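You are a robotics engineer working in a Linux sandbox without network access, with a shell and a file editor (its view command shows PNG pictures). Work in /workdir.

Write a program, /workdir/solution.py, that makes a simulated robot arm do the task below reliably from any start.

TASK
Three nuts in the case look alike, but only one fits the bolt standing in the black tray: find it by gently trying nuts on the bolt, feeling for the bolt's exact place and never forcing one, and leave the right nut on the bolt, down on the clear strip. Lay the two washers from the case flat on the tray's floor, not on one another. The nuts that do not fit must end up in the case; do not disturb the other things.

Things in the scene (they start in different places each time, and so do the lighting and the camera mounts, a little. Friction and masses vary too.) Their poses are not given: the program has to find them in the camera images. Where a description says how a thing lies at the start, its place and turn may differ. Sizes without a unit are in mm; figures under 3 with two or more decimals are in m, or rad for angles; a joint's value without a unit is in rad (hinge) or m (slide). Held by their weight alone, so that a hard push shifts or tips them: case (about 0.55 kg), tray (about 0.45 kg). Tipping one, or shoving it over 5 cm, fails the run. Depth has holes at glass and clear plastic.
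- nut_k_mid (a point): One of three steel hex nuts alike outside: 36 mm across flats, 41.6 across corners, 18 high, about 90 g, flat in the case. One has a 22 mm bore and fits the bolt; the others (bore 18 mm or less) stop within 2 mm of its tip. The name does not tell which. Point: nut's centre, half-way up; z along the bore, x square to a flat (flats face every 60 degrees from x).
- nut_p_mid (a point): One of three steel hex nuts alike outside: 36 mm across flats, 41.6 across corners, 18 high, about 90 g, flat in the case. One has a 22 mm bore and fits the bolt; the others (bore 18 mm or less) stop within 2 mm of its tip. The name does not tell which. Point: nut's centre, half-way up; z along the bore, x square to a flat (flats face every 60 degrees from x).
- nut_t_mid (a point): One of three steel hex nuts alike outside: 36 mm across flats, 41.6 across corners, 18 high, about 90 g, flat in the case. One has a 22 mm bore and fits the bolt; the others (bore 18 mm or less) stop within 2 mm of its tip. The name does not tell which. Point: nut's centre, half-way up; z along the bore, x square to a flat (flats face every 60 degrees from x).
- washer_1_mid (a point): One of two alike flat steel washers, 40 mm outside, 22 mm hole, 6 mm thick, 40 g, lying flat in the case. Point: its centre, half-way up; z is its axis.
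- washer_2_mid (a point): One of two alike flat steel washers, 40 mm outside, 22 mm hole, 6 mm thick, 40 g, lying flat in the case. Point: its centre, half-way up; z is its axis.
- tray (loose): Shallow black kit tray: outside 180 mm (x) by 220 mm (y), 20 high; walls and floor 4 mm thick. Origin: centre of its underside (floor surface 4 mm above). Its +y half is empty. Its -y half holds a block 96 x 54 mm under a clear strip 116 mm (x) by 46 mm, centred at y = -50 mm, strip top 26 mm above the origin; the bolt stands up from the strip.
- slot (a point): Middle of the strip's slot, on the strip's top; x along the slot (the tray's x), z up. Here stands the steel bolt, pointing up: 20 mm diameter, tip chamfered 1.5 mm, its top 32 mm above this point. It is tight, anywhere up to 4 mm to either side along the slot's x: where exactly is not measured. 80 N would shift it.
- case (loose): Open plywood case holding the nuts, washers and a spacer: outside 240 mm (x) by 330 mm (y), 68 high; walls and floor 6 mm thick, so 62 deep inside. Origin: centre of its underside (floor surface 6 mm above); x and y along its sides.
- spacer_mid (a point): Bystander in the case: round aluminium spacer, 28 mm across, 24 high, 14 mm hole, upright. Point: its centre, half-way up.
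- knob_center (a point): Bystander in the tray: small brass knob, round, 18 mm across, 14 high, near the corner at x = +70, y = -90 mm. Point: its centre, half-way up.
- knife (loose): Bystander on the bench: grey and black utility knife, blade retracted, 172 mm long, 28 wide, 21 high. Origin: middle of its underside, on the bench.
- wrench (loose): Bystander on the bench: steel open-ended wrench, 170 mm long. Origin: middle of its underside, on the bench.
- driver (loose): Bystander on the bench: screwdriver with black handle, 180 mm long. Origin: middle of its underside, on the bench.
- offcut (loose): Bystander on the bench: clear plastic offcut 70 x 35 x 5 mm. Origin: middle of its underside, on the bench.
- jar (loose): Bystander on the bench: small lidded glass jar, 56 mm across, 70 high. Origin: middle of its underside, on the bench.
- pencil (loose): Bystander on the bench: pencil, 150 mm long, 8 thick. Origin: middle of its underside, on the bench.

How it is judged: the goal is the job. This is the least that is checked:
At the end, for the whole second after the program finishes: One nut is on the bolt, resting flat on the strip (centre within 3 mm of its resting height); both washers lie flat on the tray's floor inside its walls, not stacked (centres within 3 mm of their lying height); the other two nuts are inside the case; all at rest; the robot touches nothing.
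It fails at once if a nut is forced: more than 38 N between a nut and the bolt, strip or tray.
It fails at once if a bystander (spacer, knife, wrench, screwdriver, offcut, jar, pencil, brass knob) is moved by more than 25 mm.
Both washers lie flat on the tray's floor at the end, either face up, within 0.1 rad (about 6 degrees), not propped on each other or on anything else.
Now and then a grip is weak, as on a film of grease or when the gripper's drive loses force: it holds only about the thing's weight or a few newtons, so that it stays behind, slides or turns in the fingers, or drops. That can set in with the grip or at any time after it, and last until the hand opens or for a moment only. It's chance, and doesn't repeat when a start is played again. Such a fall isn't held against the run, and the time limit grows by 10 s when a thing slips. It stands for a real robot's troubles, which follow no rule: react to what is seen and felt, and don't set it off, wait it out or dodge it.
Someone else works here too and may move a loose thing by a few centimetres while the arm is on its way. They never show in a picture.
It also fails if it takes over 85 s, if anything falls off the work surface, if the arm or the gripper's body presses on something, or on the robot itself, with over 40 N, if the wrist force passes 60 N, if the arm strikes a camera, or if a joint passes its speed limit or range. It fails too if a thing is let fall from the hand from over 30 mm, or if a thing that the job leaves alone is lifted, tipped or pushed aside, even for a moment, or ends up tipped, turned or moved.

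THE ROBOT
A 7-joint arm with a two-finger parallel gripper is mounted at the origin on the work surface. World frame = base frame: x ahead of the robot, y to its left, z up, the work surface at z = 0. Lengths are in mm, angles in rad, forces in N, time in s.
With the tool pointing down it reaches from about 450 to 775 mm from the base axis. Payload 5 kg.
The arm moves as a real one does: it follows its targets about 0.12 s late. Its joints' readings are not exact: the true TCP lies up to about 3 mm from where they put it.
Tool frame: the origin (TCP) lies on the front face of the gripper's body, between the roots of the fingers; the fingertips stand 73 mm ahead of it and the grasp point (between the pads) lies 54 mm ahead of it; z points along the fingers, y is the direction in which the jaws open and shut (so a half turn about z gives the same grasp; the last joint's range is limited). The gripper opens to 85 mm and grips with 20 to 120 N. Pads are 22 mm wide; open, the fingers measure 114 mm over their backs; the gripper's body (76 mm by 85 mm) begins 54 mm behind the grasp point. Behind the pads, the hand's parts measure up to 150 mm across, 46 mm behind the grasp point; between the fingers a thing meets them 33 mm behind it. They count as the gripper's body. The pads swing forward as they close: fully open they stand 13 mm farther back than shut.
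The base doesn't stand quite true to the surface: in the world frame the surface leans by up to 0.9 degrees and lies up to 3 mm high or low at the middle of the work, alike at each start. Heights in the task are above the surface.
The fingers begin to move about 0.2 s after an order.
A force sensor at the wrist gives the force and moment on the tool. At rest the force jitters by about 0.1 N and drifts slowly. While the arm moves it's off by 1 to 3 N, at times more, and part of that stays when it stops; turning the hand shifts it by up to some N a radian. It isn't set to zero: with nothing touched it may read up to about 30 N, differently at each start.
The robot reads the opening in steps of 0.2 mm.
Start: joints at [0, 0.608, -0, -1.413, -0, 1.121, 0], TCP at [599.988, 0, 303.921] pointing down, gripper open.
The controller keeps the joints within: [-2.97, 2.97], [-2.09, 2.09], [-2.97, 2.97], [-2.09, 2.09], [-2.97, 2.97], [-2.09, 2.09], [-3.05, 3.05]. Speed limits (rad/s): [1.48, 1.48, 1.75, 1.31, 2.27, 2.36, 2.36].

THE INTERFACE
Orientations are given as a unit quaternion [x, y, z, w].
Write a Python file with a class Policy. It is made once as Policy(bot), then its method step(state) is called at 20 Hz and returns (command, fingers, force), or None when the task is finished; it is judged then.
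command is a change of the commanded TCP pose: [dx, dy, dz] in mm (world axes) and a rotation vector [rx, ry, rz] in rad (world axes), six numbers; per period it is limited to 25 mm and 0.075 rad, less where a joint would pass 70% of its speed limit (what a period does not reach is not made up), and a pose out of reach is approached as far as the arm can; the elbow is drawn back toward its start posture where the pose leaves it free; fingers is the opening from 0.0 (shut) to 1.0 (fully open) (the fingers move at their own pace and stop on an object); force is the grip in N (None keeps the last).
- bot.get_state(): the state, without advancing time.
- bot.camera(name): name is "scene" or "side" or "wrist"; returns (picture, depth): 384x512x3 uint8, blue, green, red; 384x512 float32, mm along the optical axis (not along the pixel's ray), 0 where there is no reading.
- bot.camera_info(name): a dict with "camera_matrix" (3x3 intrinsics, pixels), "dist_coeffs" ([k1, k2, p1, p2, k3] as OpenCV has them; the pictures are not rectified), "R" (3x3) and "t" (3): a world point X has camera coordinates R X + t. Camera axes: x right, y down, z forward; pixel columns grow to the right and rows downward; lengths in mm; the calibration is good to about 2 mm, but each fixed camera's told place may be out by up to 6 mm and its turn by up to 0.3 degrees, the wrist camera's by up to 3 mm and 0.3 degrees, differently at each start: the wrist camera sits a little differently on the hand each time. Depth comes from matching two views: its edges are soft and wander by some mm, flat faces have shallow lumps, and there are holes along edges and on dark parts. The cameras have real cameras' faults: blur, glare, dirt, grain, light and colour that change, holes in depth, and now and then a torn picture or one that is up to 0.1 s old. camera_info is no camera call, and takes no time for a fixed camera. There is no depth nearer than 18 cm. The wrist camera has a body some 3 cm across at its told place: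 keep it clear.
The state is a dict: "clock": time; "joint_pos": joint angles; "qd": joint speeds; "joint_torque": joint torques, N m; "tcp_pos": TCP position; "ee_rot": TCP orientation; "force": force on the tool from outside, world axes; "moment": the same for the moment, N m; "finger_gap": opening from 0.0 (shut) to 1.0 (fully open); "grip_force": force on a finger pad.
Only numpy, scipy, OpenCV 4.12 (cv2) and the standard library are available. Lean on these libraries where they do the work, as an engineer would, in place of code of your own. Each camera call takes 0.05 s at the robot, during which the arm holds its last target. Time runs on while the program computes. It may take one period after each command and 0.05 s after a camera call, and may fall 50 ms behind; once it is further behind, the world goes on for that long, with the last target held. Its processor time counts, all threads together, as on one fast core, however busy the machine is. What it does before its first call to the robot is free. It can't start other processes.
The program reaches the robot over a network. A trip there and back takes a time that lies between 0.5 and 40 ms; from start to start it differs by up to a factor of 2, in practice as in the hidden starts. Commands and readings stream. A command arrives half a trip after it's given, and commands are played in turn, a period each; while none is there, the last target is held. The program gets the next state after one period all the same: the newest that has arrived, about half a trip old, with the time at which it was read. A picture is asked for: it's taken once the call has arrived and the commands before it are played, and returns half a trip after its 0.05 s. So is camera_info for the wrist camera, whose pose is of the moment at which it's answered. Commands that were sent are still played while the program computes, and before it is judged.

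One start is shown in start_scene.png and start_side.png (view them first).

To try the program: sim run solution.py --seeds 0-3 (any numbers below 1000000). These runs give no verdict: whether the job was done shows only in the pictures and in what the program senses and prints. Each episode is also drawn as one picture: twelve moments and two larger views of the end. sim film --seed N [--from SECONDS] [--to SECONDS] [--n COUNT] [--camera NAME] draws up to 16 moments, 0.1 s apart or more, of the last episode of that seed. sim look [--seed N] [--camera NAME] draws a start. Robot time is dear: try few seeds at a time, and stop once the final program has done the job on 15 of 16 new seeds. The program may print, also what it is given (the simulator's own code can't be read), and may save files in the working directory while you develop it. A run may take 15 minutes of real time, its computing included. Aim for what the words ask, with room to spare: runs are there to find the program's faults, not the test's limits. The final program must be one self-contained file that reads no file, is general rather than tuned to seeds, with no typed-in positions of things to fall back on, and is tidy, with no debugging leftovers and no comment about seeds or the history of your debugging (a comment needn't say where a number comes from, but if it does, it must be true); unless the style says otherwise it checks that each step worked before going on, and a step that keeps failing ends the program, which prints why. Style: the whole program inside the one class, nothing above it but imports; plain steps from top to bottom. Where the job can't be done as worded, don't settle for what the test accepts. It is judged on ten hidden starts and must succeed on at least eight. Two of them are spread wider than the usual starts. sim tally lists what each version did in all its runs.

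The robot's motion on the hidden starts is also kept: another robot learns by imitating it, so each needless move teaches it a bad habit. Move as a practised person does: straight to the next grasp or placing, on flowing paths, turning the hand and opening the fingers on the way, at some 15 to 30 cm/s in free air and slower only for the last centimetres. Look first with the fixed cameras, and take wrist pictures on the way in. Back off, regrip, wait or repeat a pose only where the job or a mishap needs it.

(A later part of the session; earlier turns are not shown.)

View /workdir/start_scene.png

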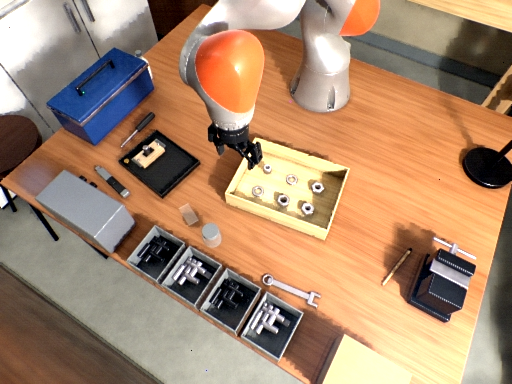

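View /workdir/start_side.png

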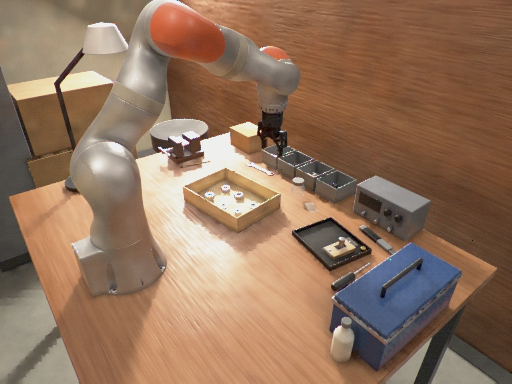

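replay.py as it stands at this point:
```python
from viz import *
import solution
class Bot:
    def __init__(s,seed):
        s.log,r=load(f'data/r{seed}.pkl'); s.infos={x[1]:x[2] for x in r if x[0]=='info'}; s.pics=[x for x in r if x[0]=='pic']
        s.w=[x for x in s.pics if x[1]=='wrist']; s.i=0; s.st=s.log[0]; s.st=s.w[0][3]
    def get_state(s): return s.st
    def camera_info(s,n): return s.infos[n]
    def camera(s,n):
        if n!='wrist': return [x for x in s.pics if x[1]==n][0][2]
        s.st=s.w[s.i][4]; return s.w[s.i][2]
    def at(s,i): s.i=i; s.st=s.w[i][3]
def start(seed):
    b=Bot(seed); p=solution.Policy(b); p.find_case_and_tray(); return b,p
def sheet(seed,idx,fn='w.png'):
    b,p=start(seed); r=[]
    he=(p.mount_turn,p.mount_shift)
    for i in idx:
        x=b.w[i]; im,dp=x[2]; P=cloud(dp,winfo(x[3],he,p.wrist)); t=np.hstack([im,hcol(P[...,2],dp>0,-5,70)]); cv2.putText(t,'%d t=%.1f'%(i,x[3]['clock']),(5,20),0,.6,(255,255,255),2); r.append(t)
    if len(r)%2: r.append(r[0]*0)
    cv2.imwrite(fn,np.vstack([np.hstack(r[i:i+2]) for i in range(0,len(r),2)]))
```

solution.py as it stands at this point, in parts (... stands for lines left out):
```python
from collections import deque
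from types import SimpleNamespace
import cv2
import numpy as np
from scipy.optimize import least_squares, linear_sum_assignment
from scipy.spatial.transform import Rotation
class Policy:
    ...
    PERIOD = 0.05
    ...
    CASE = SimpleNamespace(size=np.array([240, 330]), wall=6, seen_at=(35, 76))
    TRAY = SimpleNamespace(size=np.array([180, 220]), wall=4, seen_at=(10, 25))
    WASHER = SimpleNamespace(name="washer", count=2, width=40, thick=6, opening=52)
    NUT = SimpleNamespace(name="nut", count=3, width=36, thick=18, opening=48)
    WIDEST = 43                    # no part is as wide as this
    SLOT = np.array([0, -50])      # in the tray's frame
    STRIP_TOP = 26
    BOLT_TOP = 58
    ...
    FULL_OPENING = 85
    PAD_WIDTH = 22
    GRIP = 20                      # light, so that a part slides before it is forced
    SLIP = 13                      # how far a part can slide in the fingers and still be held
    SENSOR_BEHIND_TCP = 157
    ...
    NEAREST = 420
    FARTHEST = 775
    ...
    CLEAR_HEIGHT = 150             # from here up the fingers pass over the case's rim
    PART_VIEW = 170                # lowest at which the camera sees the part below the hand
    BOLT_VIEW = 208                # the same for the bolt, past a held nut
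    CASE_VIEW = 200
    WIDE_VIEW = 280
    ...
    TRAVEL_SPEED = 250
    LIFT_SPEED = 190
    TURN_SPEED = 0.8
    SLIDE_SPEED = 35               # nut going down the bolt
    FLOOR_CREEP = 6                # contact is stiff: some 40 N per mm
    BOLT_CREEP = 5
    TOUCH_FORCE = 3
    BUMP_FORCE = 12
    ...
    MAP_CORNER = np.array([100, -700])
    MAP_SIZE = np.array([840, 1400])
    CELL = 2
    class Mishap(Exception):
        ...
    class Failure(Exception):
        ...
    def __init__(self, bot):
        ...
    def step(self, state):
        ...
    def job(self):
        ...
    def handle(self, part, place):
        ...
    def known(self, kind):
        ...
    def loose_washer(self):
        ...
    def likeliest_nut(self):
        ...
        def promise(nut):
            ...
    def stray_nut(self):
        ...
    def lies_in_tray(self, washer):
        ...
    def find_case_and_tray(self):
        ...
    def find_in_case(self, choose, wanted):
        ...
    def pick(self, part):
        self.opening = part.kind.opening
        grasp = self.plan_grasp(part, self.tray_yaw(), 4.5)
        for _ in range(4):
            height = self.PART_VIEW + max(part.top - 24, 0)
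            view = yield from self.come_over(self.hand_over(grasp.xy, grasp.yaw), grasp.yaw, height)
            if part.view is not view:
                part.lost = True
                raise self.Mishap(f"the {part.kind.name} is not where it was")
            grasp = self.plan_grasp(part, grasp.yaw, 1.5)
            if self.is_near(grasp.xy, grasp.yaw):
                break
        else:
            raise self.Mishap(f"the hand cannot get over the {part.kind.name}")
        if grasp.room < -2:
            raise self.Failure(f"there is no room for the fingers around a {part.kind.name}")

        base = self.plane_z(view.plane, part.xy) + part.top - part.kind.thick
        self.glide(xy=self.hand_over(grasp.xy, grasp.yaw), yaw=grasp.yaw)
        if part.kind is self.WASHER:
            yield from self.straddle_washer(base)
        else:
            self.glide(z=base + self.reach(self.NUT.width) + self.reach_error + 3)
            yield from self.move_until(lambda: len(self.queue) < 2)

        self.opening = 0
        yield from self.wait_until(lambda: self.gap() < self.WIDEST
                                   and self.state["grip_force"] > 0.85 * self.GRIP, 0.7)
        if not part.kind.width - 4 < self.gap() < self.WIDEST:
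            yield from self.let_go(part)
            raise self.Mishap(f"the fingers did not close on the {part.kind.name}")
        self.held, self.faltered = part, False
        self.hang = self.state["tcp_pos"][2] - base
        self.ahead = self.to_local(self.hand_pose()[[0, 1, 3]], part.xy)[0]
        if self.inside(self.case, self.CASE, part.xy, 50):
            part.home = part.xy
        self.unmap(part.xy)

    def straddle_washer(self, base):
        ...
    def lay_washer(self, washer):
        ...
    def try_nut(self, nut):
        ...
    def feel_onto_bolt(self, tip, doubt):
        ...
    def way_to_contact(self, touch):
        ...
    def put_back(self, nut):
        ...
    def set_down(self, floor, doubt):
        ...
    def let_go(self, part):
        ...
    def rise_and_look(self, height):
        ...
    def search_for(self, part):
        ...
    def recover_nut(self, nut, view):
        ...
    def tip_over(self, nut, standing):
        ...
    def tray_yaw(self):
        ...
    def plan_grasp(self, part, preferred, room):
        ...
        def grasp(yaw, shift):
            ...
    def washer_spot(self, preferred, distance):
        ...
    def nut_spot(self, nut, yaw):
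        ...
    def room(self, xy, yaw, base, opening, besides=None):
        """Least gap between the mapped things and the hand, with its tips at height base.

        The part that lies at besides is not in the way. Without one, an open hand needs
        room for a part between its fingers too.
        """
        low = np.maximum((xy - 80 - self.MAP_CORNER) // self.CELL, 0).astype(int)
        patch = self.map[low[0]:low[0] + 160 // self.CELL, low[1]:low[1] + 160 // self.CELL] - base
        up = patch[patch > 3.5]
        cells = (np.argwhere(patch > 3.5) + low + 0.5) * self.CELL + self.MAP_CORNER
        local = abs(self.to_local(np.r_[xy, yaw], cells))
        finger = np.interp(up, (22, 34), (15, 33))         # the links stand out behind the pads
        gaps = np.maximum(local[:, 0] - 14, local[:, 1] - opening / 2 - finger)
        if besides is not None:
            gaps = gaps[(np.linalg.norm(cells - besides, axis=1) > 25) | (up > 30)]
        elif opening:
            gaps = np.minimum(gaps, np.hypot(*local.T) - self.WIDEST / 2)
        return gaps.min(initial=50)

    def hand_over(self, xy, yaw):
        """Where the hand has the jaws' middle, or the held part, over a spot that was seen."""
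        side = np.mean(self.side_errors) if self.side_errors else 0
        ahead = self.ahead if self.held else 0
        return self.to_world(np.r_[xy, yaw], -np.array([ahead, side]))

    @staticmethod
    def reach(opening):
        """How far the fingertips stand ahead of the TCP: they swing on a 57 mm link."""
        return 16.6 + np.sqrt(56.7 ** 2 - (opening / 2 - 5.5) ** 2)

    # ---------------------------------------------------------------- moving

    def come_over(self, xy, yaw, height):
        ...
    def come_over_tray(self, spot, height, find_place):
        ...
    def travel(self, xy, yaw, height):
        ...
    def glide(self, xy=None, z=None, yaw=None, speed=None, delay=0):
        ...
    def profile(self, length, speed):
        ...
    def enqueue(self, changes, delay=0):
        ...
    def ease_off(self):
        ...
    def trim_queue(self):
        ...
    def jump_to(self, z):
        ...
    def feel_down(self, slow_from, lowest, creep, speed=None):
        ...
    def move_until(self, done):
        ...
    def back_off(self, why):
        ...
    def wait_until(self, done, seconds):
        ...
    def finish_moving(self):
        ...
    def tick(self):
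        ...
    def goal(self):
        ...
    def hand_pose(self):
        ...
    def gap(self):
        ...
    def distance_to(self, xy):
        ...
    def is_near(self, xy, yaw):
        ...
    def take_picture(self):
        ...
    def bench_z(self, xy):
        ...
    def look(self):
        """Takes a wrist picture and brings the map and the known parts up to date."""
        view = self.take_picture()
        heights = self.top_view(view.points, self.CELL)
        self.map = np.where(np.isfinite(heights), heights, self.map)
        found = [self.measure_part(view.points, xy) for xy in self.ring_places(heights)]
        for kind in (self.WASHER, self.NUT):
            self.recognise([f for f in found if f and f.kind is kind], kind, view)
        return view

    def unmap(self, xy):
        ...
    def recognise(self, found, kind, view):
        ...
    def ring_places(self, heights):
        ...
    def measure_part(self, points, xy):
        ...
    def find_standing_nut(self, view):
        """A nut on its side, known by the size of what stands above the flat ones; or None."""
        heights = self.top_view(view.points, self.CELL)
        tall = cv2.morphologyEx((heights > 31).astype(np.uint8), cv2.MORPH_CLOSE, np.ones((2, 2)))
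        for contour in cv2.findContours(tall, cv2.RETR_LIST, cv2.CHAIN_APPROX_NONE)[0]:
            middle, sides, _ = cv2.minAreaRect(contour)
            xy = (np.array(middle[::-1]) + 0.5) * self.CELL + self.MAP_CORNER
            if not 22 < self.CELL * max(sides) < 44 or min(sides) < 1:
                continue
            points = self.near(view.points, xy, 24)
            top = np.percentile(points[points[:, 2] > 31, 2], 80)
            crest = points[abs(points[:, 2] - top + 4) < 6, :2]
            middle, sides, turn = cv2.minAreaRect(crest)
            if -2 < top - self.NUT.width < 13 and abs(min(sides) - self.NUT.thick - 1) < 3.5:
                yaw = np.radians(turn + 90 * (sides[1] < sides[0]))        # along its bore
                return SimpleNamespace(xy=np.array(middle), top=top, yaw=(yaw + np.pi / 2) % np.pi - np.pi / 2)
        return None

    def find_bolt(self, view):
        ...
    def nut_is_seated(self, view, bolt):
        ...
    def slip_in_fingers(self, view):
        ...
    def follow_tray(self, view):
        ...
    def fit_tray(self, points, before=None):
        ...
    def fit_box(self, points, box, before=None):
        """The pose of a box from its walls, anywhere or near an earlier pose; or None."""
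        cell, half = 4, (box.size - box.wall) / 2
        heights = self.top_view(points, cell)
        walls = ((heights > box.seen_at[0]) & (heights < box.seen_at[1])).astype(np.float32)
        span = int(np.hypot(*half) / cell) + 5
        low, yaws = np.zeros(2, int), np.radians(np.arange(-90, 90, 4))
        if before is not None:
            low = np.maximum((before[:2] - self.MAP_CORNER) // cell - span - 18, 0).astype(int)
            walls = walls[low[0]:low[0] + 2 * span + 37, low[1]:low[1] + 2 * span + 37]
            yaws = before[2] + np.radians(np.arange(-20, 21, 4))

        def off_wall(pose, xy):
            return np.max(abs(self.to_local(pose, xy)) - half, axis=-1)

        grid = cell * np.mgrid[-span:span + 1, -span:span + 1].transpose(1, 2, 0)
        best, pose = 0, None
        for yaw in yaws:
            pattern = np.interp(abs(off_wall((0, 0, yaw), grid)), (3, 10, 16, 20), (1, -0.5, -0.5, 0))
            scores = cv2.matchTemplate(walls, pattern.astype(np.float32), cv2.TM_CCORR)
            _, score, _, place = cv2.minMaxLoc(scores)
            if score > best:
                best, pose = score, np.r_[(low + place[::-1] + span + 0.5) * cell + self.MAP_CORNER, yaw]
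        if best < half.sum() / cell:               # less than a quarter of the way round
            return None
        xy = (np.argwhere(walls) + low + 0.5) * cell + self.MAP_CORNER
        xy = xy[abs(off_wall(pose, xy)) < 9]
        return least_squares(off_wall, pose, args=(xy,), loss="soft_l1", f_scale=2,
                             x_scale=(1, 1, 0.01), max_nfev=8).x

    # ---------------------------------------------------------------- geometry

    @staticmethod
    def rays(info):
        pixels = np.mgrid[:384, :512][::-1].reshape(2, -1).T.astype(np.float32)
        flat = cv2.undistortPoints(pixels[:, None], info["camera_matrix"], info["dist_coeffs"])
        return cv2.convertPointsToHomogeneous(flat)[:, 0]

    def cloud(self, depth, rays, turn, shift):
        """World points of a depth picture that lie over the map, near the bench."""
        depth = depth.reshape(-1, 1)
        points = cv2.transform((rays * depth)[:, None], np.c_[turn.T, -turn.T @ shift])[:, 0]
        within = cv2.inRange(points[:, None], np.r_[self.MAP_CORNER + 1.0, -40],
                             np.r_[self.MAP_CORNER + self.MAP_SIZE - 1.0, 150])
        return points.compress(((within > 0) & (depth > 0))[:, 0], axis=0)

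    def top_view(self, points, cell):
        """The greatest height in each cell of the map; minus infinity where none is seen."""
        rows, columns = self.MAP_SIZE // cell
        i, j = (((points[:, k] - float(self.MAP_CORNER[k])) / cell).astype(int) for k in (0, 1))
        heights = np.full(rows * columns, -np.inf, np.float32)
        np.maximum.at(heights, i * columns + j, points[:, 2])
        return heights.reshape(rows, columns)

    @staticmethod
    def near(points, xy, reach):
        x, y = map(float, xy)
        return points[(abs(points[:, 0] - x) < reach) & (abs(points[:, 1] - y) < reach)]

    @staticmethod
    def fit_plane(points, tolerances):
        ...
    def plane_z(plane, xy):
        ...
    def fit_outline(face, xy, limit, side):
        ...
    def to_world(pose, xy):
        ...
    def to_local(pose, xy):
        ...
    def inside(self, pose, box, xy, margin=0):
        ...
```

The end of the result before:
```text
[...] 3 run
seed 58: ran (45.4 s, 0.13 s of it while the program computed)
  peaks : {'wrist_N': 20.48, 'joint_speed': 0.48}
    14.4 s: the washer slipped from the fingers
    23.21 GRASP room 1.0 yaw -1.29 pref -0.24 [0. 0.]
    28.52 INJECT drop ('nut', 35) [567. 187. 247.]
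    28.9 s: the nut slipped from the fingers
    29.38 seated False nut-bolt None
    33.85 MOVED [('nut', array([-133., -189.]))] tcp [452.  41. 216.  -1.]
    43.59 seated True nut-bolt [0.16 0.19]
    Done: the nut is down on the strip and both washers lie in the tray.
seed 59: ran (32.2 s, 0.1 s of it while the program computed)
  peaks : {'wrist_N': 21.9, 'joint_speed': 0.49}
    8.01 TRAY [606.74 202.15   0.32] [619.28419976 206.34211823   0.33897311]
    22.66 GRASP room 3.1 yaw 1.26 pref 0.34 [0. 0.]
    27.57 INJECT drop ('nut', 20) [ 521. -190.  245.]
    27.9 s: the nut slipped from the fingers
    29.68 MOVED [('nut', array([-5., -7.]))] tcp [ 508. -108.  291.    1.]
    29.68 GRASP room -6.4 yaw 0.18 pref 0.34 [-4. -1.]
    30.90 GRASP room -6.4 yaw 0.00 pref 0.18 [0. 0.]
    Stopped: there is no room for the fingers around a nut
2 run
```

```bash
cd /workdir; python3 - <<'E'
from replay import *
r=[]
for s,T in ((58,23.3),(59,22.7),(54,17.8),(54,24),(59,31),(53,26.1)):
    b,p=start(s)
    for i,x in enumerate(b.w):
        if x[3]['clock']<T: b.at(i); v=p.look()
    c=(p.case if s!=53 else p.tray); i,j=((c[:2]-p.MAP_CORNER)/2).astype(int)
    im=cv2.resize(hcol(p.map,p.map>-99,-5,70)[i-80:i+80,j-105:j+105][::-1,::-1],None,fx=3,fy=3,interpolation=0); cv2.putText(im,f'{s} {T}',(5,20),0,.7,(255,255,255),2); r.append(im)
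cv2.imwrite('o.png',np.vstack([np.hstack(r[:3]),np.hstack(r[3:])]))
E
python3 - <<'E'
from replay import *
import glob,re
out=[]
for f in sorted(glob.glob('data/r[0-9]*.pkl')):
    s=int(re.findall(r'\d+',f)[0]); b,p=start(s)
    if s>43: continue
    for i,x in enumerate(b.w):
        b.at(i); v=p.look()
        for q in p.parts:
            if q.view is v and np.linalg.norm(q.xy-v.pose[:2])<15 and p.inside(p.case,p.CASE,q.xy):
                loc=p.to_local(p.case,q.xy); g=p.plan_grasp(q,v.pose[3],50)
                out.append((round(p.room(q.xy,v.pose[3],q.top-q.kind.thick,q.kind.opening,q.xy),1),s,i,q.kind.name,(np.array([114,159])-abs(loc)).round(),round(v.pose[3]-p.case[2],2)))
for o in sorted(out,key=lambda o:o[0])[:14]: print(o)
print(len(out),np.percentile([o[0] for o in out],[5,25,50]))
E
```

View /workdir/o.png

```text
(np.float64(-0.6), 10, 8, 'nut', array([73., 71.]), np.float64(0.37))
(np.float64(2.4), 3, 8, 'nut', array([71., 76.]), np.float64(0.61))
(np.float64(2.9), 40, 18, 'nut', array([63., 71.]), np.float64(-0.58))
(np.float64(3.1), 24, 10, 'nut', array([74., 80.]), np.float64(0.74))
(np.float64(3.2), 11, 12, 'nut', array([71., 77.]), np.float64(0.52))
(np.float64(3.2), 12, 12, 'nut', array([62., 73.]), np.float64(0.97))
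(np.float64(3.2), 4, 8, 'nut', array([ 72., 156.]), np.float64(0.5))
(np.float64(3.3), 11, 16, 'nut', array([64., 73.]), np.float64(-1.49))
(np.float64(3.5), 12, 16, 'nut', array([61., 74.]), np.float64(-0.16))
(np.float64(4.4), 28, 9, 'nut', array([64., 72.]), np.float64(0.8))
(np.float64(4.5), 11, 15, 'nut', array([111.,  67.]), np.float64(-0.13))
(np.float64(4.5), 26, 7, 'nut', array([73., 68.]), np.float64(0.21))
(np.float64(4.6), 4, 10, 'nut', array([ 77., 154.]), np.float64(0.48))
(np.float64(4.7), 43, 2, 'washer', array([70., 64.]), np.float64(-0.26))
136 [ 3.27  6.5  10.6 ]
```

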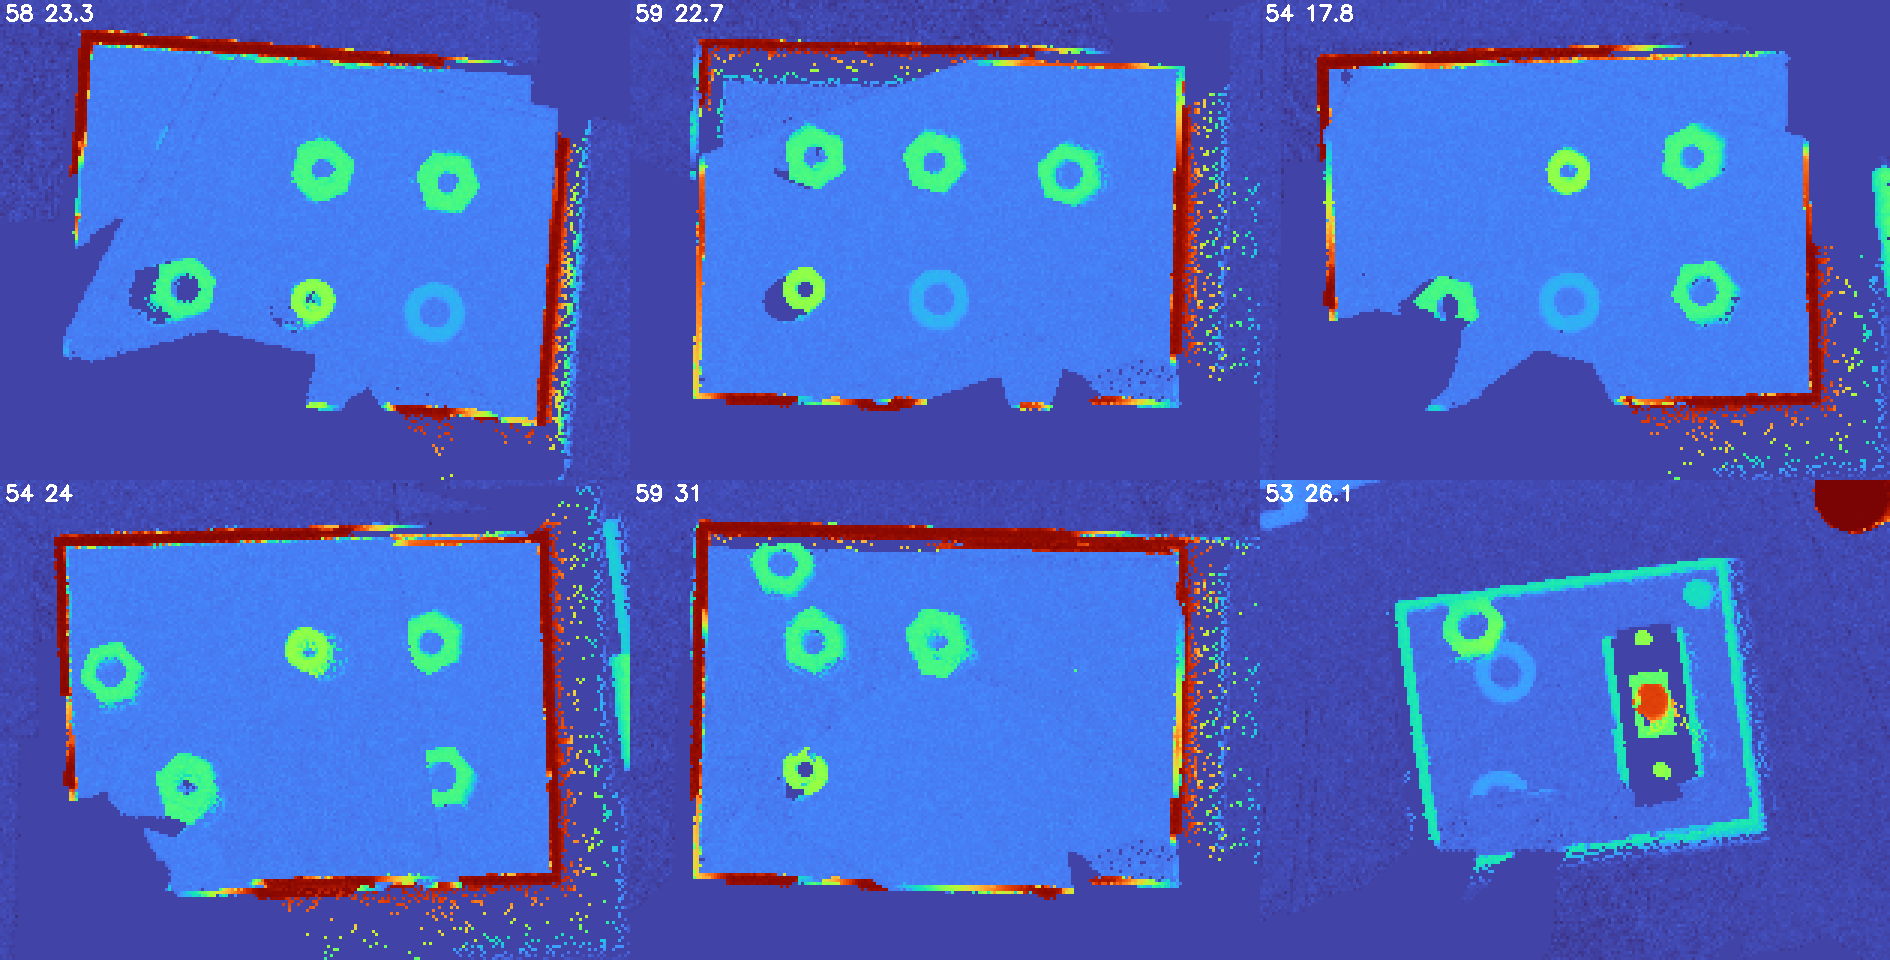

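```bash
cd /workdir; python3 - <<'E'
s=open('/workdir/solution.py').read()
def rep(a,b,n=1):
    global s
    assert s.count(a)==n,(s.count(a),a); s=s.replace(a,b)
def between(a,b,new):
    global s
    i=s.index(a); j=s.index(b,i); s=s[:i]+new+s[j:]
rep('''        heights = self.top_view(view.points, self.CELL)
        self.map = np.where(np.isfinite(heights), heights, self.map)
''','''        heights, counts = self.top_view(view.points, self.CELL)
        self.map = np.where(counts > 2, heights, self.map)         # lone points are stray ones
''')
rep("heights = self.top_view(view.points, self.CELL)\n        tall","heights, _ = self.top_view(view.points, self.CELL)\n        tall")
rep("heights = self.top_view(points, cell)","heights, _ = self.top_view(points, cell)")
between("    def top_view(","    @staticmethod\n    def near(",'''    def top_view(self, points, cell):
        """The greatest height (minus infinity if unseen) and the number of points per cell."""
        rows, columns = self.MAP_SIZE // cell
        i, j = (((points[:, k] - float(self.MAP_CORNER[k])) / cell).astype(int) for k in (0, 1))
        heights = np.full(rows * columns, -np.inf, np.float32)
        np.maximum.at(heights, i * columns + j, points[:, 2])
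        counts = np.bincount(i * columns + j, minlength=rows * columns)
        return heights.reshape(rows, columns), counts.reshape(rows, columns)

''')
rep("axis=1) > 25) | (up > 30)]","axis=1) > 27) | (up > 30)]")
rep('raise self.Failure(f"there is no room for the fingers','raise self.Mishap(f"there is no room for the fingers')
open('/workdir/solution.py','w').write(s)
E
python3 - <<'E'
from replay import *
import glob,re
out=[]
for f in sorted(glob.glob('data/r[0-9]*.pkl')):
    s=int(re.findall(r'\d+',f)[0]); b,p=start(s)
    if s>43: continue
    for i,x in enumerate(b.w):
        b.at(i); v=p.look()
        for q in p.parts:
            if q.view is v and np.linalg.norm(q.xy-v.pose[:2])<15 and p.inside(p.case,p.CASE,q.xy):
                loc=p.to_local(p.case,q.xy); a=v.pose[3]-p.case[2]; d=np.array([114,159])-abs(loc); w=q.kind.opening/2+33
                out.append((float(round(p.room(q.xy,v.pose[3],q.top-q.kind.thick,q.kind.opening,q.xy),1)),s,i,q.kind.name,d.round(),float(round(min(d[1]-w*abs(np.cos(a))-14*abs(np.sin(a)),d[0]-w*abs(np.sin(a))-14*abs(np.cos(a))),1))))
for o in sorted(out,key=lambda o:o[0])[:8]: print(o)
print(len(out),np.percentile([o[0] for o in out],[5,25,50]))
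E
cat solution.py
```

```text
(4.5, 11, 15, 'nut', array([111.,  67.]), 8.5)
(4.7, 43, 2, 'washer', array([70., 64.]), 3.4)
(5.3, 43, 1, 'washer', array([70., 64.]), 3.9)
(5.3, 43, 3, 'washer', array([70., 65.]), 3.9)
(5.4, 24, 1, 'washer', array([62., 70.]), 12.3)
(5.6, 26, 4, 'washer', array([66., 70.]), 9.1)
(5.8, 32, 2, 'washer', array([70., 67.]), 6.6)
(5.9, 43, 7, 'washer', array([68., 57.]), 5.3)
136 [ 5.88  9.25 12.35]
from collections import deque
from types import SimpleNamespace

import cv2
import numpy as np
from scipy.optimize import least_squares, linear_sum_assignment
from scipy.spatial.transform import Rotation


class Policy:
    """Lays two washers in the tray, then tries nuts on the bolt until one goes down.

    The job is a generator that yields one command per period. The hand always points
    down, so a pose is [x, y, z, yaw]. Units are mm, rad, N and s. A "height" is measured
    from the bench, a "z" in the world frame. All seeing is done in depth pictures.
    """

    PERIOD = 0.05

    # The things
    CASE = SimpleNamespace(size=np.array([240, 330]), wall=6, seen_at=(35, 76))
    TRAY = SimpleNamespace(size=np.array([180, 220]), wall=4, seen_at=(10, 25))
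    WASHER = SimpleNamespace(name="washer", count=2, width=40, thick=6, opening=52)
    NUT = SimpleNamespace(name="nut", count=3, width=36, thick=18, opening=48)
    WIDEST = 43                    # no part is as wide as this
    SLOT = np.array([0, -50])      # in the tray's frame
    STRIP_TOP = 26
    BOLT_TOP = 58

    # The hand
    FULL_OPENING = 85
    PAD_WIDTH = 22
    GRIP = 20                      # light, so that a part slides before it is forced
    SLIP = 13                      # how far a part can slide in the fingers and still be held
    SENSOR_BEHIND_TCP = 157

    # Distances of the TCP from the base axis
    NEAREST = 420
    FARTHEST = 775

    # Heights of the TCP
    CLEAR_HEIGHT = 150             # from here up the fingers pass over the case's rim
    PART_VIEW = 170                # lowest at which the camera sees the part below the hand
    BOLT_VIEW = 208                # the same for the bolt, past a held nut
    CASE_VIEW = 200
    WIDE_VIEW = 280

    # Speeds and forces
    TRAVEL_SPEED = 250
    LIFT_SPEED = 190
    TURN_SPEED = 0.8
    SLIDE_SPEED = 35               # nut going down the bolt
    FLOOR_CREEP = 6                # contact is stiff: some 40 N per mm
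    BOLT_CREEP = 5
    TOUCH_FORCE = 3
    BUMP_FORCE = 12

    # The height map of the bench
    MAP_CORNER = np.array([100, -700])
    MAP_SIZE = np.array([840, 1400])
    CELL = 2

    class Mishap(Exception):
        """A step went wrong and may be tried again."""

    class Failure(Exception):
        """The job cannot go on."""

    def __init__(self, bot):
        self.bot = bot
        self.state = bot.get_state()
        self.command = self.hand_pose()
        self.queue = np.zeros((0, 4))              # pose changes still to be sent
        self.sent = deque(maxlen=9)                # latest commanded poses
        self.wrenches = deque(maxlen=9)            # latest forces and moments
        self.opening = self.FULL_OPENING
        self.case = self.tray = None               # [x, y, yaw]
        self.map = np.zeros(self.MAP_SIZE // self.CELL, np.float32)
        self.parts = []
        self.held = None
        self.hang = self.ahead = 0                 # the held part's underside, seen from the TCP
        self.faltered = False                      # the grip on it has been weak
        self.fitted = None
        self.reach_error = None                    # felt minus seen z of a floor
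        self.side_errors = []                      # where the camera sees the jaws' middle
        self.script = self.job()

    def step(self, state):
        self.state = state
        try:
            dx, dy, dz, turn = next(self.script)
        except StopIteration:
            return None
        except (self.Failure, self.Mishap) as why:
            print(f"Stopped: {why}")
            return None
        return [dx, dy, dz, 0, 0, turn], self.opening / self.FULL_OPENING, self.GRIP

    # ---------------------------------------------------------------- the job

    def job(self):
        self.find_case_and_tray()

        # The washers go first: handling them calibrates the camera for the bolt.
        while sum(map(self.lies_in_tray, self.known(self.WASHER))) < self.WASHER.count:
            washer = yield from self.find_in_case(self.loose_washer, "the next washer")
            yield from self.handle(washer, self.lay_washer)

        while not self.fitted:
            nut = yield from self.find_in_case(self.likeliest_nut, "all three nuts")
            yield from self.handle(nut, self.try_nut)

        # Put right whatever a mishap has left out of place.
        while nut := self.stray_nut():
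            yield from self.handle(nut, self.put_back)
        while washer := self.loose_washer():
            yield from self.handle(washer, self.lay_washer)

        yield from self.finish_moving()
        print("Done: the nut is down on the strip and both washers lie in the tray.")

    def handle(self, part, place):
        """One attempt at picking a part up and placing it."""
        part.attempts += 1
        if part.attempts > 5:
            raise self.Failure(f"a {part.kind.name} is not in its place after five attempts")
        try:
            if not self.held:
                yield from self.pick(part)
            yield from place(part)
        except self.Mishap as why:
            print(f"{self.state['clock']:.1f} s: {why}")
            if part.lost:
                yield from self.search_for(part)

    def known(self, kind):
        return [part for part in self.parts if part.kind is kind]

    def loose_washer(self):
        loose = [washer for washer in self.known(self.WASHER) if not self.lies_in_tray(washer)]
        return self.held or min(loose, key=lambda washer: self.distance_to(washer.xy), default=None)

    def likeliest_nut(self):
        """The look of the bores only sets the order; the trial on the bolt decides."""
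        def promise(nut):
            return np.median(nut.bores) - 3 * nut.refusals

        nuts = self.known(self.NUT)
        if len(nuts) < self.NUT.count:
            nuts = [nut for nut in nuts if promise(nut) > 21]
        return self.held or max(nuts, key=promise, default=None)

    def stray_nut(self):
        stray = [nut for nut in self.known(self.NUT)
                 if nut is not self.fitted and not self.inside(self.case, self.CASE, nut.xy)]
        return self.held or next(iter(stray), None)

    def lies_in_tray(self, washer):
        return (self.inside(self.tray, self.TRAY, washer.xy, 12) and washer.tilt < 0.07
                and washer.top < self.TRAY.wall + self.WASHER.thick + 2.5)

    # ---------------------------------------------------------------- the steps

    def find_case_and_tray(self):
        """Finds the bench, the case and the tray with the fixed cameras."""
        self.wrist = self.bot.camera_info("wrist")
        self.wrist_rays = self.rays(self.wrist)
        hand = Rotation.from_quat(self.state["ee_rot"]).as_matrix()
        self.mount_turn = self.wrist["R"] @ hand
        self.mount_shift = self.wrist["R"] @ self.state["tcp_pos"] + self.wrist["t"]

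        for _ in range(3):
            clouds, planes = [], []
            for name in ("scene", "side"):
                info = self.bot.camera_info(name)
                depth = self.bot.camera(name)[1]
                points = self.cloud(depth, self.rays(info), info["R"], info["t"])
                planes.append(self.fit_plane(points[::15], (12, 6, 3)))
                points[:, 2] -= self.plane_z(planes[-1], points[:, :2])
                clouds.append(points[points[:, 2] < 100])
            points = np.vstack(clouds)
            self.lean = np.mean(planes, axis=0)[:2]
            self.case = self.fit_box(points, self.CASE)
            self.tray = None if self.case is None else self.fit_tray(points)
            if self.tray is not None:
                self.level = self.look().level
                return
        raise self.Failure("the fixed cameras do not show the case and the tray")

    def find_in_case(self, choose, wanted):
        """Gives the chosen part. Until there is one, heads for the case and looks on the way."""
        for offset, within in (((-25, 0), 140), ((-25, 0), 20), ((-60, 70), 10), ((-60, -70), 10)):
            if choose():
                break
            spot = self.to_world(self.case, np.array(offset))
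            self.travel(spot, self.tray_yaw(), self.CASE_VIEW)
            yield from self.move_until(lambda: self.distance_to(spot) < within)
            self.look()
        if not choose():
            raise self.Failure(f"the case does not show {wanted}")
        return choose()

    def pick(self, part):
        self.opening = part.kind.opening
        grasp = self.plan_grasp(part, self.tray_yaw(), 4.5)
        for _ in range(4):
            height = self.PART_VIEW + max(part.top - 24, 0)
            view = yield from self.come_over(self.hand_over(grasp.xy, grasp.yaw), grasp.yaw, height)
            if part.view is not view:
                part.lost = True
                raise self.Mishap(f"the {part.kind.name} is not where it was")
            grasp = self.plan_grasp(part, grasp.yaw, 1.5)
            if self.is_near(grasp.xy, grasp.yaw):
                break
        else:
            raise self.Mishap(f"the hand cannot get over the {part.kind.name}")
        if grasp.room < -2:
            raise self.Mishap(f"there is no room for the fingers around a {part.kind.name}")

        base = self.plane_z(view.plane, part.xy) + part.top - part.kind.thick
        self.glide(xy=self.hand_over(grasp.xy, grasp.yaw), yaw=grasp.yaw)
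        if part.kind is self.WASHER:
            yield from self.straddle_washer(base)
        else:
            self.glide(z=base + self.reach(self.NUT.width) + self.reach_error + 3)
            yield from self.move_until(lambda: len(self.queue) < 2)

        self.opening = 0
        yield from self.wait_until(lambda: self.gap() < self.WIDEST
                                   and self.state["grip_force"] > 0.85 * self.GRIP, 0.7)
        if not part.kind.width - 4 < self.gap() < self.WIDEST:
            yield from self.let_go(part)
            raise self.Mishap(f"the fingers did not close on the {part.kind.name}")
        self.held, self.faltered = part, False
        self.hang = self.state["tcp_pos"][2] - base
        self.ahead = self.to_local(self.hand_pose()[[0, 1, 3]], part.xy)[0]
        if self.inside(self.case, self.CASE, part.xy, 50):
            part.home = part.xy
        self.unmap(part.xy)

    def straddle_washer(self, base):
        """Feels the floor with the fingertips, then leaves them room to swing shut above it."""
        expected = base + self.reach(self.WASHER.opening) + (self.reach_error or 0)
        above, below = (5.5, 9) if self.reach_error is None else (3, 1.5)
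        touch = yield from self.feel_down(expected + above, expected - below, self.FLOOR_CREEP)
        if touch is None and self.reach_error is not None:
            touch = expected - 1                   # the washer lies on top of something
        if touch is None or touch > expected + above + 1:
            yield from self.back_off("the fingers did not find the floor beside the washer")
        if self.reach_error is None:
            self.reach_error = touch - expected
        self.jump_to(touch + self.reach(self.WASHER.width) - self.reach(self.WASHER.opening) + 0.7)

    def lay_washer(self, washer):
        planned = self.washer_spot(np.array([35, 45]), 65)
        view, spot = yield from self.come_over_tray(
            planned, self.PART_VIEW, lambda view: self.to_world(self.tray, self.washer_spot(planned, 52)))
        floor = self.plane_z(view.plane, spot) + self.TRAY.wall
        view = yield from self.set_down(floor, 3.5 + washer.tilt * self.WASHER.width / 2)
        if not self.lies_in_tray(washer):
            raise self.Mishap("the washer does not lie flat in the tray")

        # The jaws had centred the washer, so any side offset seen now is the camera's error.
        side = self.to_local(view.pose[[0, 1, 3]], washer.xy)[1]
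        if abs(side) < 5:
            self.side_errors.append(side)

    def try_nut(self, nut):
        """Tries the held nut on the bolt: leaves it on the strip, or takes it back."""
        view, bolt = yield from self.come_over_tray(self.SLOT, self.BOLT_VIEW, self.find_bolt)
        tip = self.plane_z(view.plane, bolt) + self.BOLT_TOP + self.hang
        goes_on = yield from self.feel_onto_bolt(tip, 3 + self.slip_in_fingers(view))
        if not goes_on:
            print(f"{self.state['clock']:.1f} s: this nut does not go on the bolt")
            nut.refusals += 1
            self.glide(z=tip + 70)
            yield from self.move_until(lambda: self.command[2] > tip + 15)
            yield from self.put_back(nut)
            return

        yield from self.let_go(nut)
        view = yield from self.rise_and_look(self.PART_VIEW + 15)
        if not self.nut_is_seated(view, bolt):
            nut.lost = nut.view is not view
            raise self.Mishap("the nut is not down on the strip")
        self.fitted = nut

    def feel_onto_bolt(self, tip, doubt):
        """Lowers the nut over the bolt, stepping toward each contact that stops it early.

        If the contact keeps changing sides, the nut is centred and its bore is too small.
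        tip is the TCP's z when the nut meets the bolt's tip, give or take doubt.
        """
        seat = tip - (self.BOLT_TOP - self.STRIP_TOP)
        start, last_way, reversals = tip + doubt, np.zeros(2), 0
        for _ in range(8):
            touch = yield from self.feel_down(start, tip - 3, self.BOLT_CREEP)
            if touch is None:
                touch = yield from self.feel_down(seat + doubt, seat - 4, self.BOLT_CREEP, self.SLIDE_SPEED)
            if touch is None or touch < seat + doubt + self.SLIP * self.faltered:
                return True
            way = yield from self.way_to_contact(touch)
            reversals += way @ last_way < -0.3
            if reversals == 2:
                break
            last_way, start = way, touch + 1
            self.jump_to(start)
            self.glide(xy=self.command[:2] + 1.5 * way, delay=1)
            yield from self.wait_until(lambda: not len(self.queue), 1)
        return touch < tip - 12

    def way_to_contact(self, touch):
        """Rests on the contact for a moment and gives its direction from the nut's axis."""
        self.jump_to(touch - 0.25)
        yield from self.wait_until(lambda: False, 0.3)
        wrench = np.mean(list(self.wrenches)[-3:], axis=0) - self.unloaded
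        force, moment = wrench[:3], 1000 * wrench[3:]
        if np.linalg.norm(force[:2]) > 0.6 * force[2]:
            way = force[:2]                        # the bolt rubs the side of the bore
        else:
< truncated lines 330-675 >
...:
        tool_x = Rotation.from_quat(self.state["ee_rot"]).as_matrix()[:, 0]
        return np.r_[self.state["tcp_pos"], np.arctan2(tool_x[1], tool_x[0])]

    def gap(self):
        return self.state["finger_gap"] * self.FULL_OPENING

    def distance_to(self, xy):
        return np.linalg.norm(xy - self.state["tcp_pos"][:2])

    def is_near(self, xy, yaw):
        return self.distance_to(xy) < 15 and abs(yaw - self.command[3]) < 0.2

    # ---------------------------------------------------------------- seeing

    def take_picture(self):
        """A wrist picture as points [x, y, height], with the bench plane that it shows."""
        before = self.bot.get_state()
        depth = self.bot.camera("wrist")[1]
        after = self.bot.get_state()
        late = np.clip(1 - 0.055 / max(after["clock"] - before["clock"], 1e-3), 0, 1)
        tcp = (1 - late) * before["tcp_pos"] + late * after["tcp_pos"]
        hand = Rotation.from_quat([before["ee_rot"], after["ee_rot"]]).mean([1 - late, late]).as_matrix()
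        turn = self.mount_turn @ hand.T
        points = self.cloud(depth, self.wrist_rays, turn, self.mount_shift - turn @ tcp)

        bench = points[::37].copy()
        bench[:, 2] -= self.CASE.wall * self.inside(self.case, self.CASE, bench[:, :2])
        bench[:, 2] -= self.TRAY.wall * self.inside(self.tray, self.TRAY, bench[:, :2])
        plane = self.fit_plane(bench, (5, 3, 1.5))
        points[:, 2] -= self.plane_z(plane, points[:, :2])
        return SimpleNamespace(depth=depth, points=points, plane=plane,
                               pose=np.r_[tcp, np.arctan2(hand[1, 0], hand[0, 0])],
                               level=self.plane_z(plane, tcp[:2]) - self.lean @ tcp[:2])

    def bench_z(self, xy):
        return self.level + self.lean @ xy

    def look(self):
        """Takes a wrist picture and brings the map and the known parts up to date."""
        view = self.take_picture()
        heights, counts = self.top_view(view.points, self.CELL)
        self.map = np.where(counts > 2, heights, self.map)         # lone points are stray ones
        found = [self.measure_part(view.points, xy) for xy in self.ring_places(heights)]
        for kind in (self.WASHER, self.NUT):
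            self.recognise([f for f in found if f and f.kind is kind], kind, view)
        return view

    def unmap(self, xy):
        row, column = ((xy - self.MAP_CORNER) // self.CELL).astype(int)
        cv2.circle(self.map, (column, row), 25 // self.CELL, 0, cv2.FILLED)

    def recognise(self, found, kind, view):
        """Matches sightings to known parts. One left over is a lost part or a new one."""
        parts = self.known(kind)
        known = [p for p in parts if not p.lost and p is not self.held]
        cost = np.array([[np.linalg.norm(f.xy - p.xy) + 6 * abs(f.bore - np.median(p.bores))
                          for p in known] for f in found]).reshape(len(found), len(known))
        pairs = zip(*linear_sum_assignment(np.minimum(cost, 65) ** 2))
        matches = {i: known[j] for i, j in pairs if cost[i, j] < 65}
        for i, sighting in enumerate(found):
            part = matches.get(i) or next((p for p in parts if p.lost), None)
            if not part and len(parts) < kind.count and self.inside(self.case, self.CASE, sighting.xy):
                part = SimpleNamespace(bores=[], attempts=0, refusals=0, home=sighting.xy)
                parts.append(part)
                self.parts.append(part)
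            if part:
                vars(part).update(vars(sighting), view=view, lost=False)
                part.bores.append(sighting.bore)

    def ring_places(self, heights):
        """Places where a ring of the parts' size stands out from the floor around it."""
        left, top, width, depth = cv2.boundingRect(np.isfinite(heights).astype(np.uint8))
        heights = heights[top:top + depth, left:left + width]
        seen = np.isfinite(heights)
        floor = cv2.morphologyEx(np.where(seen, heights, 200), cv2.MORPH_OPEN, np.ones((27, 27)))
        raised = (heights - floor > 3.5).astype(np.float32)
        radius = self.CELL * np.hypot(*np.mgrid[-14:15, -14:15])
        ring, around = abs(radius - 15) <= 2.5, abs(radius - 26) <= 2
        score = cv2.filter2D(raised, -1, ring / ring.sum() - around / around.sum())
        score = cv2.GaussianBlur(score, (0, 0), 1)
        peaks = np.argwhere((score > 0.45) & (score == cv2.dilate(score, np.ones((15, 15)))))
        return (peaks + (top + 0.5, left + 0.5)) * self.CELL + self.MAP_CORNER

    def measure_part(self, points, xy):
        """Measures the nut or washer at a place from its top face; None if it is neither."""
        points = self.near(points, xy, 30)
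        radius = np.linalg.norm(points[:, :2] - xy, axis=1)
        ring, around = points[abs(radius - 14.5) < 2], points[radius > 24]
        if len(ring) < 40 or len(around) < 40:
            return None
        plane = self.fit_plane(ring, (6, 2.5, 1.5))
        face = points[abs(points[:, 2] - self.plane_z(plane, points[:, :2])) < 2, :2]
        outer = self.fit_outline(face, xy, 24, 1)
        inner = outer and self.fit_outline(face, outer.xy, 24, -1)
        if not inner or not 17.5 < outer.radius < 21.5 or not 5.5 < inner.radius < 13:
            return None
        top = self.plane_z(plane, outer.xy)
        thick = top - np.percentile(around[:, 2], 25)
        kind = self.NUT if thick > 12 and abs(outer.sixfold) > 0.45 else self.WASHER
        if kind is self.WASHER and (outer.radius < 18.8 or inner.radius < 9.5):
            return None
        return SimpleNamespace(kind=kind, xy=(outer.xy + inner.xy) / 2, top=top, bore=2 * inner.radius,
                               tilt=np.hypot(*plane[:2]), uphill=np.arctan2(plane[1], plane[0]),
                               corner=np.angle(outer.sixfold) / 6)

    def find_standing_nut(self, view):
        """A nut on its side, known by the size of what stands above the flat ones; or None."""
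        heights, _ = self.top_view(view.points, self.CELL)
        tall = cv2.morphologyEx((heights > 31).astype(np.uint8), cv2.MORPH_CLOSE, np.ones((2, 2)))
        for contour in cv2.findContours(tall, cv2.RETR_LIST, cv2.CHAIN_APPROX_NONE)[0]:
            middle, sides, _ = cv2.minAreaRect(contour)
            xy = (np.array(middle[::-1]) + 0.5) * self.CELL + self.MAP_CORNER
            if not 22 < self.CELL * max(sides) < 44 or min(sides) < 1:
                continue
            points = self.near(view.points, xy, 24)
            top = np.percentile(points[points[:, 2] > 31, 2], 80)
            crest = points[abs(points[:, 2] - top + 4) < 6, :2]
            middle, sides, turn = cv2.minAreaRect(crest)
            if -2 < top - self.NUT.width < 13 and abs(min(sides) - self.NUT.thick - 1) < 3.5:
                yaw = np.radians(turn + 90 * (sides[1] < sides[0]))        # along its bore
                return SimpleNamespace(xy=np.array(middle), top=top, yaw=(yaw + np.pi / 2) % np.pi - np.pi / 2)
        return None

    def find_bolt(self, view):
        """The axis of the bolt, from the outline of its tip; None if it is not seen."""
        points = self.near(view.points, self.to_world(self.tray, self.SLOT), 22)
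        tip = points[abs(points[:, 2] - self.BOLT_TOP + 1) < 4, :2]
        outline = len(tip) > 40 and self.fit_outline(tip, tip.mean(axis=0), 14, 1)
        return outline.xy if outline and 8 < outline.radius < 11.5 else None

    def nut_is_seated(self, view, bolt):
        points = self.near(view.points, bolt, 18)
        ring = points[abs(np.linalg.norm(points[:, :2] - bolt, axis=1) - 15) < 2, 2]
        return np.sum(abs(ring - self.STRIP_TOP - self.NUT.thick) < 2.5) > max(60, len(ring) / 2)

    def slip_in_fingers(self, view):
        """How far the held nut may have slid or turned, from its outline in the picture.

        The nut is too near to have depth, and its front corner shades the row to its left.
        """
        corner = self.mount_turn @ (self.ahead + 19.8, 0, self.hang) + self.mount_shift
        column, row = (self.wrist["camera_matrix"] @ corner)[:2] / corner[2]
        first = int(row) - 20
        shade = view.depth[first:first + 35, int(column) - 38:int(column) - 8]
        lit = np.flatnonzero(np.count_nonzero(shade, axis=1) > 2)
        rows_off = abs(first + max(lit, default=0) + 0.5 - row)
        return 0 if self.faltered else np.clip(1.5 * (rows_off - 2), 0, self.SLIP)

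    def follow_tray(self, view):
        """Updates the tray's pose, and the places of the parts in it that are out of sight."""
        tray = self.fit_tray(view.points, self.tray)
        if tray is None:
            return False
        for part in self.parts:
            if part.view is not view and self.inside(self.tray, self.TRAY, part.xy):
                part.xy = self.to_world(tray, self.to_local(self.tray, part.xy))
        self.tray = tray
        return True

    def fit_tray(self, points, before=None):
        """The tray's pose, turned so that the bolt stands in its -y half."""
        low = points[points[:, 2] > self.TRAY.seen_at[0]]
        tray = self.fit_box(low[~self.inside(self.case, self.CASE, low[:, :2], 0)], self.TRAY, before)
        if tray is None or before is not None:
            return tray
        high = points[points[:, 2] > self.STRIP_TOP]
        return max((tray, tray + (0, 0, np.pi)),
                   key=lambda pose: len(self.near(high, self.to_world(pose, self.SLOT), 25)))

    def fit_box(self, points, box, before=None):
        """The pose of a box from its walls, anywhere or near an earlier pose; or None."""
        cell, half = 4, (box.size - box.wall) / 2
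        heights, _ = self.top_view(points, cell)
        walls = ((heights > box.seen_at[0]) & (heights < box.seen_at[1])).astype(np.float32)
        span = int(np.hypot(*half) / cell) + 5
        low, yaws = np.zeros(2, int), np.radians(np.arange(-90, 90, 4))
        if before is not None:
            low = np.maximum((before[:2] - self.MAP_CORNER) // cell - span - 18, 0).astype(int)
            walls = walls[low[0]:low[0] + 2 * span + 37, low[1]:low[1] + 2 * span + 37]
            yaws = before[2] + np.radians(np.arange(-20, 21, 4))

        def off_wall(pose, xy):
            return np.max(abs(self.to_local(pose, xy)) - half, axis=-1)

        grid = cell * np.mgrid[-span:span + 1, -span:span + 1].transpose(1, 2, 0)
        best, pose = 0, None
        for yaw in yaws:
            pattern = np.interp(abs(off_wall((0, 0, yaw), grid)), (3, 10, 16, 20), (1, -0.5, -0.5, 0))
            scores = cv2.matchTemplate(walls, pattern.astype(np.float32), cv2.TM_CCORR)
            _, score, _, place = cv2.minMaxLoc(scores)
            if score > best:
                best, pose = score, np.r_[(low + place[::-1] + span + 0.5) * cell + self.MAP_CORNER, yaw]
        if best < half.sum() / cell:               # less than a quarter of the way round
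            return None
        xy = (np.argwhere(walls) + low + 0.5) * cell + self.MAP_CORNER
        xy = xy[abs(off_wall(pose, xy)) < 9]
        return least_squares(off_wall, pose, args=(xy,), loss="soft_l1", f_scale=2,
                             x_scale=(1, 1, 0.01), max_nfev=8).x

    # ---------------------------------------------------------------- geometry

    @staticmethod
    def rays(info):
        pixels = np.mgrid[:384, :512][::-1].reshape(2, -1).T.astype(np.float32)
        flat = cv2.undistortPoints(pixels[:, None], info["camera_matrix"], info["dist_coeffs"])
        return cv2.convertPointsToHomogeneous(flat)[:, 0]

    def cloud(self, depth, rays, turn, shift):
        """World points of a depth picture that lie over the map, near the bench."""
        depth = depth.reshape(-1, 1)
        points = cv2.transform((rays * depth)[:, None], np.c_[turn.T, -turn.T @ shift])[:, 0]
        within = cv2.inRange(points[:, None], np.r_[self.MAP_CORNER + 1.0, -40],
                             np.r_[self.MAP_CORNER + self.MAP_SIZE - 1.0, 150])
        return points.compress(((within > 0) & (depth > 0))[:, 0], axis=0)

    def top_view(self, points, cell):
        """The greatest height (minus infinity if unseen) and the number of points per cell."""
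        rows, columns = self.MAP_SIZE // cell
        i, j = (((points[:, k] - float(self.MAP_CORNER[k])) / cell).astype(int) for k in (0, 1))
        heights = np.full(rows * columns, -np.inf, np.float32)
        np.maximum.at(heights, i * columns + j, points[:, 2])
        counts = np.bincount(i * columns + j, minlength=rows * columns)
        return heights.reshape(rows, columns), counts.reshape(rows, columns)

    @staticmethod
    def near(points, xy, reach):
        x, y = map(float, xy)
        return points[(abs(points[:, 0] - x) < reach) & (abs(points[:, 1] - y) < reach)]

    @staticmethod
    def fit_plane(points, tolerances):
        """[a, b, c] of z = a x + b y + c through most of the points."""
        terms = np.c_[points[:, :2], np.ones(len(points))]
        plane = np.array([0, 0, np.median(points[:, 2])])
        for tolerance in tolerances:
            close = abs(points[:, 2] - terms @ plane) < tolerance
            if close.sum() > 10:
                plane = np.linalg.lstsq(terms[close], points[close, 2])[0]
        return plane

    @staticmethod
    def plane_z(plane, xy):
        return float(plane[0]) * xy[..., 0] + float(plane[1]) * xy[..., 1] + float(plane[2])

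    @staticmethod
    def fit_outline(face, xy, limit, side):
        """Fits the outer (side 1) or inner (side -1) edge of a face; None if it is ragged.

        The edge is a circle with a sixfold ripple, which is what a hexagon adds to it.
        """
        sectors = 36 if side > 0 and limit > 20 else 18
        for _ in range(2):
            spokes = (face - xy) @ (1, 1j)
            spokes = spokes[abs(spokes) < limit]
            spokes = spokes[np.argsort(-side * abs(spokes))]
            edge = spokes[np.unique(np.angle(spokes) // (2 * np.pi / sectors), return_index=True)[1]]
            angle = np.angle(edge)
            terms = np.c_[np.ones(len(edge)), np.cos(angle), np.sin(angle), np.cos(6 * angle), np.sin(6 * angle)]
            good = np.ones(len(edge), bool)
            for tolerance in (2.5, 1.5, 1.2):
                fit = np.linalg.lstsq(terms[good], abs(edge[good]))[0]
                good = abs(terms @ fit - abs(edge)) < tolerance
            xy = xy + fit[1:3]
        if good.sum() < 0.65 * sectors:
            return None
        return SimpleNamespace(xy=xy, radius=fit[0], sixfold=fit[3] + 1j * fit[4])

    @staticmethod
    def to_world(pose, xy):
        cos, sin = np.cos(pose[2]), np.sin(pose[2])
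        return xy @ np.array([[cos, sin], [-sin, cos]]) + pose[:2]

    @staticmethod
    def to_local(pose, xy):
        cos, sin = np.cos(pose[2]), np.sin(pose[2])
        return (xy - pose[:2]) @ np.array([[cos, -sin], [sin, cos]])

    def inside(self, pose, box, xy, margin=0):
        return np.all(abs(self.to_local(pose, xy)) < box.size / 2 - margin, axis=-1)
```

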